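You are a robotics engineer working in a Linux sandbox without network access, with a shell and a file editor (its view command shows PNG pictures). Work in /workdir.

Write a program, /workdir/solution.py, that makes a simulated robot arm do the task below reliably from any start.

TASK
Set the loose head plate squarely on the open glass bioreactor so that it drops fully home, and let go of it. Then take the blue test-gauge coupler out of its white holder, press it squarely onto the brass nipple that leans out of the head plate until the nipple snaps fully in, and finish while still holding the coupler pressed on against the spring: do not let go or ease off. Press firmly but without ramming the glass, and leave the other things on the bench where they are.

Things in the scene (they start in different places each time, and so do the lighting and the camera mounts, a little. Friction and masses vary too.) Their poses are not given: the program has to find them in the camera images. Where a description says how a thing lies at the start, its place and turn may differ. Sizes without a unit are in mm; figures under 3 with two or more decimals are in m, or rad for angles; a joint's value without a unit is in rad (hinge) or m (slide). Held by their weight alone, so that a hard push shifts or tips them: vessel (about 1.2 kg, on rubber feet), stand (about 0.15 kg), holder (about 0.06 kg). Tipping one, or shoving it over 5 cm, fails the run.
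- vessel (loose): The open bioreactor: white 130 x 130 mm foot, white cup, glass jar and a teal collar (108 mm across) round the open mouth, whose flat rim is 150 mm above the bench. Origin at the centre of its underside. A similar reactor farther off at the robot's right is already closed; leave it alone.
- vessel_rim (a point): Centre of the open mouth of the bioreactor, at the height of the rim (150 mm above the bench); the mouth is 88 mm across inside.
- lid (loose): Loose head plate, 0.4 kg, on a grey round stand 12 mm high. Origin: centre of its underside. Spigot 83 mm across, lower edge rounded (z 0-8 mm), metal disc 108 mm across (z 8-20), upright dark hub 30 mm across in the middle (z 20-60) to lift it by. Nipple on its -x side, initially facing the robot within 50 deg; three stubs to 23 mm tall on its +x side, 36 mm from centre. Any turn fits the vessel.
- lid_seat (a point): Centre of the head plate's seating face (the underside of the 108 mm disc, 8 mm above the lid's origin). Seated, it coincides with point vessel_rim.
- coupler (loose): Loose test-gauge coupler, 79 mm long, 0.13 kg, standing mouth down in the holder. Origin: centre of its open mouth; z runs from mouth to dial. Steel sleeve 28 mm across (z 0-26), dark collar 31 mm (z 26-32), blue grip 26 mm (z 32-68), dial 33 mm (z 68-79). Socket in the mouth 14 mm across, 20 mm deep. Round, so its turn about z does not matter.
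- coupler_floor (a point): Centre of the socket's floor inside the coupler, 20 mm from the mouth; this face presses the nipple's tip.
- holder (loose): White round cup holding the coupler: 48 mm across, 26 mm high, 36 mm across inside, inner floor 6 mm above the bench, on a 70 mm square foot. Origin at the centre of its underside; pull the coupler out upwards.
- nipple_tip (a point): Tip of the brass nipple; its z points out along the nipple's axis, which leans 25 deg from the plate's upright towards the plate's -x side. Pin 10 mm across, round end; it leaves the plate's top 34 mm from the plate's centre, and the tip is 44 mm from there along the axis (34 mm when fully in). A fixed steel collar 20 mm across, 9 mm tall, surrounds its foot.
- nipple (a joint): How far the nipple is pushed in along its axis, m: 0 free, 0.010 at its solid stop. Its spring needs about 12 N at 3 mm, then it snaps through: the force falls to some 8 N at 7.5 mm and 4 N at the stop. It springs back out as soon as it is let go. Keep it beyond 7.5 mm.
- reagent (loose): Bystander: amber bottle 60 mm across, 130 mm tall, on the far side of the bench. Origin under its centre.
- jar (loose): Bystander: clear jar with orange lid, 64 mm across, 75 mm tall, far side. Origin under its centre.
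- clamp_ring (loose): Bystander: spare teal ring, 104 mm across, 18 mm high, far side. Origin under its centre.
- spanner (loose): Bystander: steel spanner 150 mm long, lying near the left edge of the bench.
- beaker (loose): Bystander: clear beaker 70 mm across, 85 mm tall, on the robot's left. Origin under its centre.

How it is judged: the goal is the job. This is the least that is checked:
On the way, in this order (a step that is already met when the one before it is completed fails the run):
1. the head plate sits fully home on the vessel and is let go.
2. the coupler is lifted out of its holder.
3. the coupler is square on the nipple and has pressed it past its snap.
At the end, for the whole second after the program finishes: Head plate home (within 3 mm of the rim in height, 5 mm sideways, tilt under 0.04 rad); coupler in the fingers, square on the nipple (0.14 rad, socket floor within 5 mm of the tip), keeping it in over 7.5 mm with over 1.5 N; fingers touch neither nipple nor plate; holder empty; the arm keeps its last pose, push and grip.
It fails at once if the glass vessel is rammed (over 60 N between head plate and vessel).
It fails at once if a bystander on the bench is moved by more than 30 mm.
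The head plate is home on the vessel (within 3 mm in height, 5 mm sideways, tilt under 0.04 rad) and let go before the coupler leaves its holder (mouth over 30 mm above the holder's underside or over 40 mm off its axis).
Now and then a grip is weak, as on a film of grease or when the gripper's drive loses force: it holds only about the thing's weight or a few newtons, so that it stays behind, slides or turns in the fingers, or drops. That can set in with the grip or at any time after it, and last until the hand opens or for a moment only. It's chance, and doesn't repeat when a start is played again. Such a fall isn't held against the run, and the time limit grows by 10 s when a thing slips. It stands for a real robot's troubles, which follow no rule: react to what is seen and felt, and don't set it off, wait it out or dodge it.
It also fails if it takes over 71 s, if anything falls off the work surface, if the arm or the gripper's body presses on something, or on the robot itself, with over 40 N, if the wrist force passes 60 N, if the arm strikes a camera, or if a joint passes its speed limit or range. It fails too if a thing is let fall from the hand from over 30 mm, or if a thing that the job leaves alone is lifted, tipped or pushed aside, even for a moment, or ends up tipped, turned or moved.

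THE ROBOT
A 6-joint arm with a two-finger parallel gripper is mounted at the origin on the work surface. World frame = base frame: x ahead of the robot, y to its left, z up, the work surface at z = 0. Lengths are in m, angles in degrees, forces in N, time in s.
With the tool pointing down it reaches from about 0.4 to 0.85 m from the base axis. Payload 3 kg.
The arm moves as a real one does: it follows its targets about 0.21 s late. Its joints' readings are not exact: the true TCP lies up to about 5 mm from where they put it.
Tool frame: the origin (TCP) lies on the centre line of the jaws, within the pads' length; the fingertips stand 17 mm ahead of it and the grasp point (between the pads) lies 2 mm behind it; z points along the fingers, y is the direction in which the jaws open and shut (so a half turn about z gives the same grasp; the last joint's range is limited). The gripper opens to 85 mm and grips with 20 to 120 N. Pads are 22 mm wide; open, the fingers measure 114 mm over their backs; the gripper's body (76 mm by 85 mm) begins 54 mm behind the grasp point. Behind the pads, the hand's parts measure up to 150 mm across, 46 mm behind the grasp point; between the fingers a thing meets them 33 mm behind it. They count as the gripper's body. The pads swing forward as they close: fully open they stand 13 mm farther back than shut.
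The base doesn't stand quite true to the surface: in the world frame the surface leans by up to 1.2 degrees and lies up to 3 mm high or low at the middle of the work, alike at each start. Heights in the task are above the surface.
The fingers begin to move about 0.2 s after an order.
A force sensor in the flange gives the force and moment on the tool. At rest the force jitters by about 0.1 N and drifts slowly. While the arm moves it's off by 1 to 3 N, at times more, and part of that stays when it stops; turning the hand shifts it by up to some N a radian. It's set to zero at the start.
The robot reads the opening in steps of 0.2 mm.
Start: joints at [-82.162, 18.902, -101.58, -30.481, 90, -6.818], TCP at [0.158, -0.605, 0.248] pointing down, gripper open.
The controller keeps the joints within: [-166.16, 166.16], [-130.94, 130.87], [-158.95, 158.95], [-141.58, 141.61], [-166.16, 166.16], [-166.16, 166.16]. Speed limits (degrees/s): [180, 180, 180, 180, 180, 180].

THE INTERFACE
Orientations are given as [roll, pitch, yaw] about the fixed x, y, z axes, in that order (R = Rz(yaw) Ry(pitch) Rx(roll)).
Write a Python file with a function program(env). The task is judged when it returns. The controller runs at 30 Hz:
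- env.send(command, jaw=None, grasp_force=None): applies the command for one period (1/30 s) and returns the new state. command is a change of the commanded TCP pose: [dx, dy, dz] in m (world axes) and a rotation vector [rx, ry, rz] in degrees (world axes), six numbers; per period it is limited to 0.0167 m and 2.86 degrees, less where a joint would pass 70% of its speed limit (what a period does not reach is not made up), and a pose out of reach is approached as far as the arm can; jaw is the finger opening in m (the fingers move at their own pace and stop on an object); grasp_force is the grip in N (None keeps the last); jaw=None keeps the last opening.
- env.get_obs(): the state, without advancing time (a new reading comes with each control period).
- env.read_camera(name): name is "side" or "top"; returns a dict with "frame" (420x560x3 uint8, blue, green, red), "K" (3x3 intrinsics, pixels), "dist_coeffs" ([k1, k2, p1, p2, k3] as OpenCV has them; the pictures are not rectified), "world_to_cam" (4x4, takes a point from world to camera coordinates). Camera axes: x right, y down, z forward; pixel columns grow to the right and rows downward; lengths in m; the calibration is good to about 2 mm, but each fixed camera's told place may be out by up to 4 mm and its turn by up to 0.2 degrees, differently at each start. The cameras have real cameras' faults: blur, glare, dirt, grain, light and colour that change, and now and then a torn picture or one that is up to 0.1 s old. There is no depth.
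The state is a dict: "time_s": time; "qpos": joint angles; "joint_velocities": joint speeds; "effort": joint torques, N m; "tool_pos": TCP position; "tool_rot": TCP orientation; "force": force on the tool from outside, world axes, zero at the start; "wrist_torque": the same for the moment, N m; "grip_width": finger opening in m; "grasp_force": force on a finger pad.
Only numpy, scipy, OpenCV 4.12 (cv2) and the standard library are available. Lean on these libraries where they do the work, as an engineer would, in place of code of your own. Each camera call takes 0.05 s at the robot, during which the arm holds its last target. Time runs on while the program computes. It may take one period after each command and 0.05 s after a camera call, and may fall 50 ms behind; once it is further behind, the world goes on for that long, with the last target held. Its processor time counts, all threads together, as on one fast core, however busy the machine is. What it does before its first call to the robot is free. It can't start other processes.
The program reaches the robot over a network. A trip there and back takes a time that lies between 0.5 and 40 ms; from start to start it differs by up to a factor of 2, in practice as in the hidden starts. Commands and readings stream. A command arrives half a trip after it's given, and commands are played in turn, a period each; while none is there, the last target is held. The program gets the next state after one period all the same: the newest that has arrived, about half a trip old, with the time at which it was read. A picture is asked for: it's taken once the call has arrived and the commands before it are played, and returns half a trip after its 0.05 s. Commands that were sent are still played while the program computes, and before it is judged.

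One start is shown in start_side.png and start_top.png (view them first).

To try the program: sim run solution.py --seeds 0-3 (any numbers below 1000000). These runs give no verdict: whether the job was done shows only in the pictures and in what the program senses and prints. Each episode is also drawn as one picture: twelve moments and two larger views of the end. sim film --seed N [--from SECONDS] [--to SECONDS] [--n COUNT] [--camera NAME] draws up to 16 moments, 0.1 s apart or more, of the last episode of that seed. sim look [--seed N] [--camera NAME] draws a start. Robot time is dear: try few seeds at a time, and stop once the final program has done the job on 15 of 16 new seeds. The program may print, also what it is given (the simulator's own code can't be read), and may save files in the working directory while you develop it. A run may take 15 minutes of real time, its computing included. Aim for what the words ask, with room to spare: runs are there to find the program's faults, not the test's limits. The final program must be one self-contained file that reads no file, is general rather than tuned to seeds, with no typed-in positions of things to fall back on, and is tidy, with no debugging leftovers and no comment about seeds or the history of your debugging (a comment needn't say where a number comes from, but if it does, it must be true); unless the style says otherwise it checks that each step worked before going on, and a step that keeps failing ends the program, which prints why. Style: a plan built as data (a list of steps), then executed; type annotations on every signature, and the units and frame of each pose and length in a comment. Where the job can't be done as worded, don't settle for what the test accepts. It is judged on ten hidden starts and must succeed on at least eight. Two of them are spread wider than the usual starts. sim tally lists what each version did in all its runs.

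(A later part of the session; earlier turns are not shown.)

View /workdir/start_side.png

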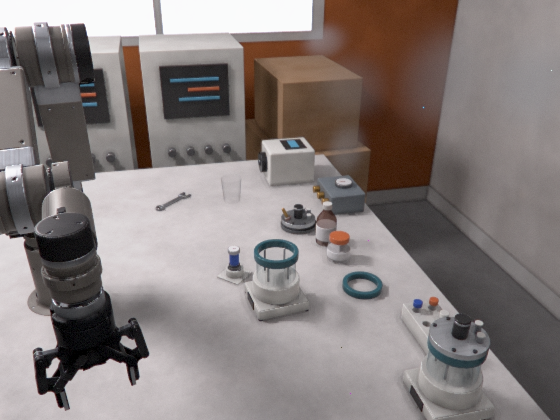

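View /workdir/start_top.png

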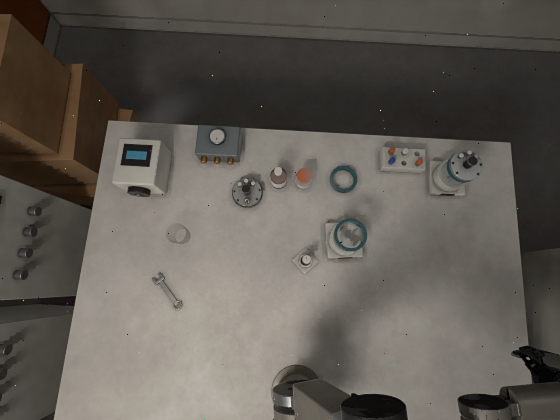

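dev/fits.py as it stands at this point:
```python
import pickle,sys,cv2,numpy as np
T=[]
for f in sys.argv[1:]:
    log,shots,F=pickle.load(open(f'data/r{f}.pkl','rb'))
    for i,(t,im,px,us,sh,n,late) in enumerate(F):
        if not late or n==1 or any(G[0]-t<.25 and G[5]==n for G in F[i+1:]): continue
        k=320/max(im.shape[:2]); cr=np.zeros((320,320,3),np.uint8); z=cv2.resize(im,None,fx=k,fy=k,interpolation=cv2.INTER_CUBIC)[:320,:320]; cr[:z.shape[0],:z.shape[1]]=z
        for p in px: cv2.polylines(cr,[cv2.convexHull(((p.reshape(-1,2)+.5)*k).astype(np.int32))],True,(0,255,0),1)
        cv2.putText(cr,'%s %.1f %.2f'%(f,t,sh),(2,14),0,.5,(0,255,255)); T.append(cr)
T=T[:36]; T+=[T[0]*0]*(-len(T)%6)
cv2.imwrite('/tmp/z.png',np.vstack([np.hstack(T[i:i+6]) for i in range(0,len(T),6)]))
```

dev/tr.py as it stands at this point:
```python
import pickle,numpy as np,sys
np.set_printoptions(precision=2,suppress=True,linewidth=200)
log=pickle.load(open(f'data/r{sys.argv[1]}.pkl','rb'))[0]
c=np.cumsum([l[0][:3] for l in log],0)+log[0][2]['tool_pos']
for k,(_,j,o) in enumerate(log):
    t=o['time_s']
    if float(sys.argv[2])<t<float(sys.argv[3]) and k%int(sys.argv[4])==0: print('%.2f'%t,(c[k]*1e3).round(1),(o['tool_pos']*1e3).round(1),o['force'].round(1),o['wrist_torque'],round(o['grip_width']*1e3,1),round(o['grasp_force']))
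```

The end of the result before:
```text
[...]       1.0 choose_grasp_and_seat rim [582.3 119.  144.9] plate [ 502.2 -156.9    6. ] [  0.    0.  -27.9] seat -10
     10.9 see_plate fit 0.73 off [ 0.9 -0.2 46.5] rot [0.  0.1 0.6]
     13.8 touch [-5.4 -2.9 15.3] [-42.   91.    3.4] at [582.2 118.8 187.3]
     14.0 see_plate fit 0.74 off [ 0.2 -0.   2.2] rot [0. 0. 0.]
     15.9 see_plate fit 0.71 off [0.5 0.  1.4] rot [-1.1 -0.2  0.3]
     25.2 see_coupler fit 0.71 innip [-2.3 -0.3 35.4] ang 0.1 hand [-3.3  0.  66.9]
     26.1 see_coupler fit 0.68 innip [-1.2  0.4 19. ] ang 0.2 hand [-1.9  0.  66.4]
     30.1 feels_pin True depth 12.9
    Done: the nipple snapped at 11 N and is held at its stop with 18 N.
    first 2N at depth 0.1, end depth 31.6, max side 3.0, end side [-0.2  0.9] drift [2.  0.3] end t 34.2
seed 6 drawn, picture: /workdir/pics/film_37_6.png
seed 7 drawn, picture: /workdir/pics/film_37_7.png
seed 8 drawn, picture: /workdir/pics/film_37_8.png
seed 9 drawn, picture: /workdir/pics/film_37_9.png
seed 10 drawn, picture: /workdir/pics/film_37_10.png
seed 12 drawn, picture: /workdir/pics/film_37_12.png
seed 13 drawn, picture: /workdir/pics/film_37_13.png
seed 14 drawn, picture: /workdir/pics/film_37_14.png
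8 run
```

```bash
cd /workdir; python3 dev/fits.py 8 9 10; python3 dev/tr.py 8 14 22 5; echo; python3 dev/tr.py 8 34.5 43 4; echo;  python3 dev/tr.py 9 32 37 4
```

View /tmp/z.png

View /workdir/pics/film_37_8.png

```text
14.27 [552.9 299.5 195.8] [553.5 299.5 196.8] [ 4.7 -0.4  9. ] [-0.68  0.6  -0.2 ] 28.1 80
14.43 [552.9 299.5 197. ] [553.5 299.5 196.8] [ 4.9 -0.6  8.8] [-0.69  0.59 -0.2 ] 28.1 80
14.60 [552.9 299.5 198.1] [553.5 299.5 196.8] [ 4.8 -0.6  9.2] [-0.69  0.59 -0.2 ] 28.1 80
14.77 [552.9 299.5 199.3] [553.5 299.5 196.8] [ 4.8 -0.4  8.7] [-0.69  0.6  -0.2 ] 28.1 80
14.93 [552.9 299.5 200.5] [553.3 299.4 196.6] [ 7.5  2.8 16.4] [-0.24 -0.02 -0.11] 28.1 81
15.10 [552.9 299.5 201.6] [552.8 299.3 196.6] [12.4  5.1 13.5] [ 0.47 -1.05 -0.03] 28.1 81
15.27 [552.9 299.5 201.9] [552.2 299.  196.6] [10.6  2.4 12.3] [-0.2  -0.51  0.01] 28.1 81
15.43 [553.  299.7 202.3] [551.9 298.9 196.7] [10.8  2.4 11. ] [-0.12 -0.59 -0.01] 28.1 81
15.60 [553.2 300.1 203.2] [551.8 298.8 196.7] [10.4  1.7  7.8] [-0.11 -0.57 -0.03] 28.1 80
15.77 [553.4 300.4 204. ] [551.7 298.8 196.7] [9.8 0.6 5.2] [-0.16 -0.41 -0.05] 28.1 80
15.93 [553.6 300.9 204.6] [551.4 298.7 197.3] [ 7.7  0.4 -4.9] [ 0.01  0.01 -0.11] 28.1 79
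16.10 [553.7 302.  204.6] [552.7 299.6 201.6] [ 7.2  0.4 -4.6] [ 0.02 -0.03 -0.08] 28.1 79
16.27 [553.8 303.1 204.6] [553.2 301.2 203.8] [ 7.4 -0.3 -4.2] [ 0.01 -0.02 -0.09] 28.1 79
16.43 [553.9 304.3 204.5] [553.6 302.5 204.9] [ 7.2  0.  -5. ] [ 0.01 -0.02 -0.09] 28.1 79
16.60 [554.1 305.4 204.5] [553.9 303.6 206. ] [ 7.6  0.  -4.5] [ 0.01 -0.02 -0.09] 28.1 79
16.77 [554.2 306.6 204.5] [554.1 304.8 206.9] [ 7.1  0.5 -4.4] [ 0.01 -0.02 -0.09] 28.1 79
16.93 [554.2 306.6 204.5] [554.3 305.9 207.8] [ 7.4  0.3 -4.1] [ 0.02 -0.02 -0.09] 28.1 79
17.10 [554.2 306.6 204.2] [554.2 306.4 207. ] [ 7.7  0.3 -3.9] [ 0.01 -0.01 -0.1 ] 28.1 79
17.27 [554.2 306.6 202.5] [554.  306.4 205.4] [ 7.6  0.2 -3.7] [ 0.01 -0.02 -0.09] 28.1 79
17.43 [554.2 306.6 200.9] [553.8 306.4 203.5] [ 8.1  0.2 -3.7] [ 0.02 -0.02 -0.1 ] 28.1 79
17.60 [554.2 306.6 199.2] [554.6 306.7 202.8] [ 7.  -0.1 -4. ] [ 0.02 -0.03 -0.1 ] 28.1 79
17.77 [554.2 306.6 197.5] [555.5 307.1 202.3] [ 7.5  0.8 -4. ] [ 0.03 -0.04 -0.1 ] 28.1 79
17.93 [554.2 306.6 195.9] [554.6 306.7 199.3] [ 7.7 -0.4 -3.9] [ 0.01 -0.01 -0.1 ] 28.1 79
18.10 [554.2 306.6 194.2] [554.4 306.6 197.4] [ 7.4 -0.2 -0.8] [ 0.04  0.04 -0.08] 28.1 79
18.27 [554.2 306.6 194.5] [554.8 306.7 196.7] [ 4.3 -3.6  8.2] [-0.36  0.61 -0.  ] 28.1 80
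18.43 [554.2 306.6 194.5] [554.1 306.3 195. ] [ 7.6 -1.5 -4.2] [-0.33  0.07 -0.1 ] 28.1 79
18.60 [554.2 306.6 193.2] [554.1 306.3 194.9] [ 7.6 -1.3 -3.4] [-0.3   0.07 -0.11] 28.1 79
18.77 [554.2 306.6 191.6] [554.  306.2 193.8] [ 7.7 -0.4 -4. ] [-0.07 -0.02 -0.1 ] 28.1 79
18.93 [554.2 306.6 189.9] [554.  306.2 192.3] [ 7.6 -0.2 -3.7] [-0.08 -0.03 -0.1 ] 28.1 79
19.10 [554.2 306.6 188.2] [554.  306.3 190.8] [ 7.1 -0.7 -3.3] [-0.14 -0.   -0.1 ] 28.1 79
19.27 [554.1 306.5 186.7] [554.2 306.3 189.5] [ 4.4 -3.   2.6] [-0.45  0.54 -0.02] 28.1 80
19.43 [554.1 306.5 187.7] [554.6 306.4 189.4] [ 0.6 -6.3 10.1] [-0.92  1.2   0.02] 28.1 81
19.78 [554.1 306.5 188.2] [554.6 306.5 189.4] [ 0.7 -6.2  9.9] [-0.93  1.21  0.03] 28.1 81
19.95 [554.1 306.5 188.2] [554.6 306.5 189.4] [ 0.6 -6.3  9.8] [-0.93  1.2   0.03] 28.1 81
20.12 [554.1 306.5 188.2] [554.6 306.5 189.3] [7.1 0.3 0.8] [ 0.01 -0.   -0.09] 45.1 0
20.28 [554.1 306.5 188.2] [554.6 306.5 189.3] [7.2 0.2 0.3] [ 0.01 -0.   -0.09] 62.0 0
20.45 [554.1 306.5 199.5] [554.3 307.1 189.3] [ 7.  -0.3  0.2] [ 0.01 -0.01 -0.09] 62.0 0
20.62 [554.1 306.5 220.6] [550.8 305.7 190.9] [ 7.8  0.1 -1.4] [-0.    0.01 -0.1 ] 62.0 0
20.78 [554.1 306.5 228.7] [552.2 306.3 210.8] [ 7.4  0.5 -1. ] [ 0.   -0.   -0.09] 62.0 0
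20.95 [554.1 306.5 245. ] [553.  306.6 224.6] [ 7.7  0.1 -0.8] [ 0.   -0.01 -0.1 ] 62.0 0
21.12 [554.1 306.5 275.5] [553.4 306.8 241.2] [ 6.8  0.1 -2.2] [-0.   -0.01 -0.09] 62.0 0
21.28 [554.1 306.5 302.2] [553.8 306.9 267.4] [ 8.2 -0.3  0. ] [-0.01 -0.02 -0.11] 62.0 0
21.73 [554.1 306.5 310. ] [553.7 306.6 308.8] [ 7.2 -0.  -0.2] [ 0.01 -0.02 -0.09] 62.0 0
21.90 [555.1 294.1 310. ] [553.6 306.5 310.1] [ 7.1  0.1 -0.4] [ 0.   -0.01 -0.09] 62.0 0

34.63 [476.4 321.8 262.2] [475.3 321.9 265.4] [6.1 1.  0.3] [ 0.11  0.38 -0.07] 30.4 79
34.77 [477.2 321.7 260.3] [475.9 321.7 263.8] [6.  0.4 0.6] [ 0.11  0.39 -0.08] 30.4 79
34.90 [478.  321.5 258.5] [476.7 321.6 262.2] [3.6 0.3 3.9] [ 0.    0.45 -0.12] 30.4 79
35.03 [475.5 322.  264.1] [477.5 321.6 261.2] [2.7 0.4 7.5] [-0.03  0.38 -0.13] 30.4 80
35.17 [473.9 322.3 267.6] [477.5 321.5 261.6] [3.4 0.9 6.2] [-0.    0.38 -0.13] 30.4 80
35.30 [473.9 322.3 267.6] [476.  320.5 263.3] [6.1 0.4 0.5] [ 0.11  0.39 -0.08] 30.4 79
35.43 [473.9 321.6 267.7] [475.3 320.1 265.7] [ 5.5 -0.1  0.7] [ 0.11  0.39 -0.07] 30.4 79
35.57 [473.9 320.7 267.7] [475.  319.9 267.2] [6.3 0.1 0.1] [ 0.11  0.38 -0.08] 30.4 79
35.70 [473.9 319.7 267.8] [475.  319.9 268.5] [ 5.9  0.5 -0.7] [ 0.1   0.38 -0.07] 30.4 79
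35.83 [473.9 318.8 267.9] [474.3 319.5 268.3] [ 6.4  0.2 -0.2] [ 0.11  0.39 -0.08] 30.4 79
35.97 [473.9 317.9 268. ] [473.7 319.1 268.2] [ 6.6  0.6 -0.1] [ 0.11  0.39 -0.08] 30.4 79
36.10 [473.9 317.  268.1] [473.2 318.7 268. ] [6.  0.4 0.4] [ 0.11  0.39 -0.07] 30.4 79
36.23 [473.9 316.  268.2] [472.6 318.4 267.8] [6.2 0.8 0.3] [ 0.11  0.38 -0.09] 30.4 79
36.37 [473.9 315.1 268.3] [471.9 318.3 267.5] [6.4 0.5 0.4] [ 0.11  0.38 -0.09] 30.4 79
36.50 [473.9 314.2 268.3] [472.4 316.9 267.9] [ 5.9  0.4 -0.4] [ 0.11  0.37 -0.07] 30.4 79
36.63 [473.9 319.1 267.9] [473.1 315.4 268.4] [6.  0.3 0. ] [ 0.1   0.37 -0.08] 30.4 79
36.77 [473.9 322.7 267.6] [473.2 315.4 268.4] [5.9 0.4 0.1] [ 0.11  0.39 -0.08] 30.4 79
36.90 [473.8 327.9 267.1] [474.3 317.3 270.3] [5.7 0.  0.4] [ 0.08  0.38 -0.09] 30.4 79
37.03 [473.8 328.3 267. ] [474.2 323.1 269.6] [5.8 0.5 0.2] [ 0.14  0.4  -0.06] 30.4 79
37.17 [473.8 328.3 267. ] [474.  326.1 268.5] [ 5.9 -0.3  0. ] [ 0.11  0.39 -0.06] 30.4 79
37.30 [473.8 328.3 267. ] [473.8 327.4 268. ] [ 5.9 -0.4 -0.1] [ 0.1   0.38 -0.06] 30.4 79
37.43 [473.8 328.3 267. ] [473.7 327.9 267.8] [ 6.2 -0.2 -0.2] [ 0.1   0.38 -0.07] 30.4 79
37.57 [474.4 328.2 265.7] [473.7 328.  267.6] [ 5.6 -0.3  0.4] [ 0.11  0.38 -0.06] 30.4 79
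37.70 [475.3 328.  263.9] [473.7 328.  266.1] [5.9 0.4 0.1] [ 0.11  0.38 -0.07] 30.4 79
37.83 [476.1 327.8 262. ] [473.7 328.  263.5] [ 5.7  0.3 -0.1] [ 0.12  0.4  -0.07] 30.4 79
37.97 [476.9 327.7 260.2] [474.7 328.6 263. ] [5.9 0.3 0.1] [ 0.11  0.38 -0.06] 30.4 79
38.10 [477.8 327.5 258.4] [475.4 329.2 261.9] [6.2 0.3 0.4] [ 0.11  0.39 -0.07] 30.4 79
38.23 [478.6 327.3 256.6] [476.1 329.6 260.5] [6.  0.  0.2] [ 0.12  0.39 -0.07] 30.4 79
38.37 [479.4 327.2 254.8] [477.6 328.8 259.1] [5.6 1.3 1.3] [ 0.26  0.38 -0.  ] 30.4 79
38.50 [480.2 327.  253. ] [479.1 327.8 257.4] [6.1 1.1 0.2] [0.27 0.39 0.01] 30.4 79
38.63 [481.  326.9 251.3] [480.3 327.2 255.8] [5.9 1.2 1.2] [ 0.26  0.39 -0.01] 30.4 79
38.77 [481.8 326.8 249.5] [481.4 326.8 254.1] [6.1 1.  0.5] [ 0.25  0.39 -0.01] 30.4 79
38.90 [482.6 326.6 247.8] [482.1 326.8 252.3] [5.3 0.1 0.5] [ 0.14  0.4  -0.06] 30.4 79
39.03 [483.5 326.5 245.9] [482.7 326.7 250.2] [6.  0.8 1.1] [ 0.25  0.39 -0.02] 30.4 79
39.17 [484.3 326.3 244.1] [483.1 326.4 247.8] [5.9 1.4 0.6] [ 0.25  0.39 -0.02] 30.4 79
39.30 [485.1 326.2 242.4] [483.8 326.2 245.9] [5.7 0.7 0.6] [ 0.25  0.38 -0.02] 30.4 79
39.43 [485.9 326.  240.6] [484.6 326.  244. ] [6.2 1.1 0.4] [ 0.24  0.38 -0.01] 30.4 79
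39.57 [486.7 325.9 238.8] [485.4 325.8 242.2] [6.  1.  0.5] [ 0.24  0.37 -0.01] 30.4 79
39.70 [487.6 325.7 237. ] [486.1 325.7 240.3] [5.1 0.9 1.1] [0.24 0.4  0.01] 30.4 79
39.83 [488.4 325.6 235.2] [486.9 325.5 238.5] [5.3 1.3 0.8] [ 0.24  0.4  -0.02] 30.4 79
39.97 [489.2 325.4 233.4] [487.6 325.3 236.5] [5.5 0.7 0.7] [ 0.23  0.41 -0.02] 30.4 79
40.10 [490.  325.3 231.6] [488.4 325.1 234.7] [5.7 0.9 0.6] [0.29 0.41 0.01] 30.4 79
40.23 [490.8 325.1 229.9] [489.1 324.9 232.7] [5.9 0.6 0.9] [ 0.26  0.41 -0.01] 30.4 79
40.37 [491.6 325.  228.1] [489.8 324.6 230.8] [5.9 1.1 0.4] [0.26 0.4  0.  ] 30.4 79
40.50 [491.2 325.1 229. ] [490.4 324.7 229.5] [-0.1  0.5 11.1] [-0.07  0.56 -0.17] 30.4 80
40.63 [488.1 325.7 235.9] [490.6 324.9 229.3] [-1.   1.  13.5] [-0.1   0.59 -0.19] 30.4 80
40.77 [487.9 325.7 236.3] [490.1 324.5 230.4] [ 6.5  1.3 -0.5] [ 0.24  0.4  -0.02] 30.4 79
40.90 [487.9 326.  236.3] [489.3 324.  233.3] [6.2 1.2 0.5] [ 0.24  0.4  -0.02] 30.4 79
41.03 [487.9 326.9 236.2] [488.9 323.8 235.1] [ 5.9  0.9 -0.3] [ 0.19  0.38 -0.04] 30.4 79
41.17 [487.8 327.8 236.1] [488.5 323.9 235.3] [6.1 0.4 0.2] [ 0.1   0.38 -0.06] 30.4 79
41.30 [487.8 328.8 236. ] [487.3 325.4 234.8] [ 5.5  0.  -2.1] [ 0.07  0.46 -0.09] 30.4 79
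41.43 [487.8 329.7 236. ] [487.4 327.5 236.1] [ 5.8  0.5 -0.6] [ 0.1   0.37 -0.06] 30.4 79
41.57 [487.8 330.6 235.9] [487.5 328.9 237. ] [5.9 0.1 0.1] [ 0.1   0.37 -0.07] 30.4 79
41.70 [487.8 331.5 235.8] [487.6 329.9 237.8] [5.6 0.5 0.2] [ 0.11  0.38 -0.06] 30.4 79
41.83 [487.8 332.5 235.7] [487.7 330.9 238.4] [ 5.9  0.3 -0.2] [ 0.09  0.39 -0.07] 30.4 79
41.97 [487.8 333.4 235.6] [487.8 331.8 238.9] [6.1 0.1 0.2] [ 0.1   0.37 -0.06] 30.4 79
42.10 [487.8 332.3 235.7] [487.7 332.7 237.6] [ 5.8 -0.2  0.2] [ 0.11  0.39 -0.06] 30.4 79
42.23 [487.9 326.1 236.3] [487.7 332.9 237.1] [ 6.2 -0.2  0.1] [ 0.11  0.41 -0.07] 30.4 79
42.37 [487.9 322.  236.7] [487.5 332.5 236.6] [6.  1.1 1. ] [ 0.19  0.39 -0.04] 30.4 79
42.50 [488.  314.1 237.4] [487.1 326.5 234.3] [ 6.6  0.1 -0.4] [ 0.14  0.4  -0.07] 30.4 79
42.63 [488.  313.6 237.5] [487.5 319.3 236. ] [5.9 1.6 0.3] [ 0.28  0.43 -0.01] 30.4 79
42.77 [488.  313.6 237.5] [487.8 315.3 237.1] [5.6 1.9 0.7] [0.33 0.43 0.02] 30.4 79
42.90 [488.  313.6 237.5] [487.9 313.9 237.6] [6. 2. 0.] [0.37 0.4  0.04] 30.4 79

32.09 [555.7 252.1 239.6] [554.2 252.  243.3] [-2.4  4.  -0.7] [ 0.09  0.47 -0.02] 30.4 79
32.23 [556.1 252.  238.7] [555.3 251.9 242.1] [-3.9  4.2  4.2] [ 0.04  0.22 -0.02] 30.4 79
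32.36 [552.9 252.5 245.6] [555.9 252.  240.9] [-5.5  3.1  6.6] [-0.13  0.3  -0.11] 30.4 80
32.49 [552.1 252.6 247.3] [555.9 252.  242.1] [-4.5  3.1  3.6] [-0.12  0.49 -0.13] 30.4 79
32.62 [552.1 252.6 247.3] [555.1 251.6 245.1] [-2.5  4.1 -1.2] [ 0.08  0.47 -0.01] 30.4 79
32.76 [552.1 251.7 247.4] [554.7 251.5 248. ] [-1.6  3.5 -1.8] [ 0.09  0.46 -0.02] 30.4 79
32.89 [552.1 250.7 247.4] [554.  251.2 248.8] [-1.2  3.7 -1.5] [0.17 0.47 0.03] 30.4 79
33.02 [552.1 249.8 247.5] [553.  250.8 248.5] [-1.2  4.3 -1.4] [0.15 0.38 0.02] 30.4 79
33.16 [552.  248.9 247.5] [552.2 250.5 248.2] [-1.2  3.1 -1.1] [0.16 0.37 0.03] 30.4 79
33.29 [552.  247.9 247.6] [551.6 250.2 247.9] [-0.9  3.9 -1.1] [0.14 0.36 0.01] 30.4 79
33.42 [552.  247.  247.7] [551.  250.  247.6] [-1.1  3.7 -1.6] [0.12 0.29 0.02] 30.4 79
33.56 [552.  246.1 247.7] [551.1 248.6 247.2] [-1.2  3.9 -1.2] [0.17 0.39 0.02] 30.4 79
33.69 [551.9 245.2 247.8] [551.2 247.  246.9] [-1.3  4.6 -0.6] [0.18 0.4  0.03] 30.4 79
33.83 [551.9 244.9 247.8] [551.6 245.8 247.6] [-2.   4.4 -0.8] [0.19 0.46 0.03] 30.4 79
33.96 [552.1 251.1 247.4] [551.7 245.1 247.9] [-2.3  4.4 -1.4] [0.22 0.5  0.04] 30.4 79
34.09 [552.2 254.1 247.2] [551.7 245.1 247.9] [-2.5  4.3 -1.5] [0.21 0.49 0.05] 30.4 79
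34.23 [552.3 258.6 247. ] [552.  248.2 250. ] [-2.3  2.7 -1.6] [ 0.04  0.59 -0.05] 30.4 79
34.36 [552.3 258.6 247. ] [552.4 253.6 250.2] [-1.9  2.4 -1.2] [ 0.01  0.45 -0.05] 30.4 79
34.49 [552.3 258.6 247. ] [552.3 256.6 249. ] [-2.   3.  -1.7] [ 0.    0.45 -0.06] 30.4 79
34.62 [552.3 258.6 247. ] [552.2 257.8 248.2] [-1.7  3.1 -0.9] [-0.02  0.41 -0.08] 30.4 79
34.76 [552.3 258.6 247. ] [552.2 258.2 247.9] [-1.7  2.7 -1. ] [-0.03  0.41 -0.08] 30.4 79
34.89 [553.1 258.5 245.2] [552.2 258.3 247.6] [-1.1  2.9 -1.2] [-0.03  0.39 -0.08] 30.4 79
35.02 [554.  258.3 243.3] [552.4 258.4 245.9] [-1.   2.6 -0.9] [-0.02  0.32 -0.06] 30.4 79
35.16 [554.8 258.2 241.5] [552.5 258.4 243.1] [-1.3  2.8 -0.6] [ 0.    0.26 -0.03] 30.4 79
35.29 [555.6 258.1 239.8] [553.4 258.8 242.5] [-3.4  3.2  2. ] [-0.07  0.37 -0.08] 30.4 79
35.42 [554.2 258.3 242.9] [554.3 259.2 241.6] [-4.   3.1  4.4] [-0.11  0.23 -0.1 ] 30.4 80
35.56 [551.7 258.7 248.4] [554.5 259.3 241.3] [-4.1  3.3  4.9] [-0.1   0.2  -0.09] 30.4 80
35.69 [551.7 258.7 248.4] [554.1 259.1 244.5] [-1.4  3.8 -1.5] [ 0.06  0.45 -0.03] 30.4 79
35.83 [551.7 259.2 248.4] [553.6 258.9 248.2] [-2.   3.7 -1.1] [ 0.08  0.46 -0.01] 30.4 79
35.96 [551.7 260.1 248.3] [553.4 258.8 249.8] [-2.5  4.1 -1.5] [ 0.07  0.45 -0.02] 30.4 79
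36.09 [551.7 261.  248.3] [553.2 258.7 249.9] [-2.2  3.6 -1.8] [ 0.08  0.46 -0.03] 30.4 79
36.23 [551.8 262.  248.2] [552.9 259.  249.5] [-2.   4.2 -1.8] [ 0.07  0.46 -0.03] 30.4 79
36.36 [551.8 262.9 248.1] [552.1 260.3 249.2] [-1.9  3.4 -1.1] [-0.05  0.42 -0.09] 30.4 79
36.49 [551.8 263.8 248.1] [551.5 261.4 248.8] [-1.6  3.4 -0.4] [-0.03  0.38 -0.08] 30.4 79
36.62 [551.8 264.8 248. ] [550.9 262.3 248.5] [-1.3  2.9 -1. ] [-0.06  0.34 -0.1 ] 30.4 79
36.76 [551.9 265.7 248. ] [550.3 263.1 248.2] [-1.2  2.5 -1.1] [-0.14  0.3  -0.11] 30.4 79
36.89 [551.8 264.7 248. ] [550.5 264.2 248.8] [-0.7  2.7 -1.4] [-0.11  0.36 -0.12] 30.4 79
```

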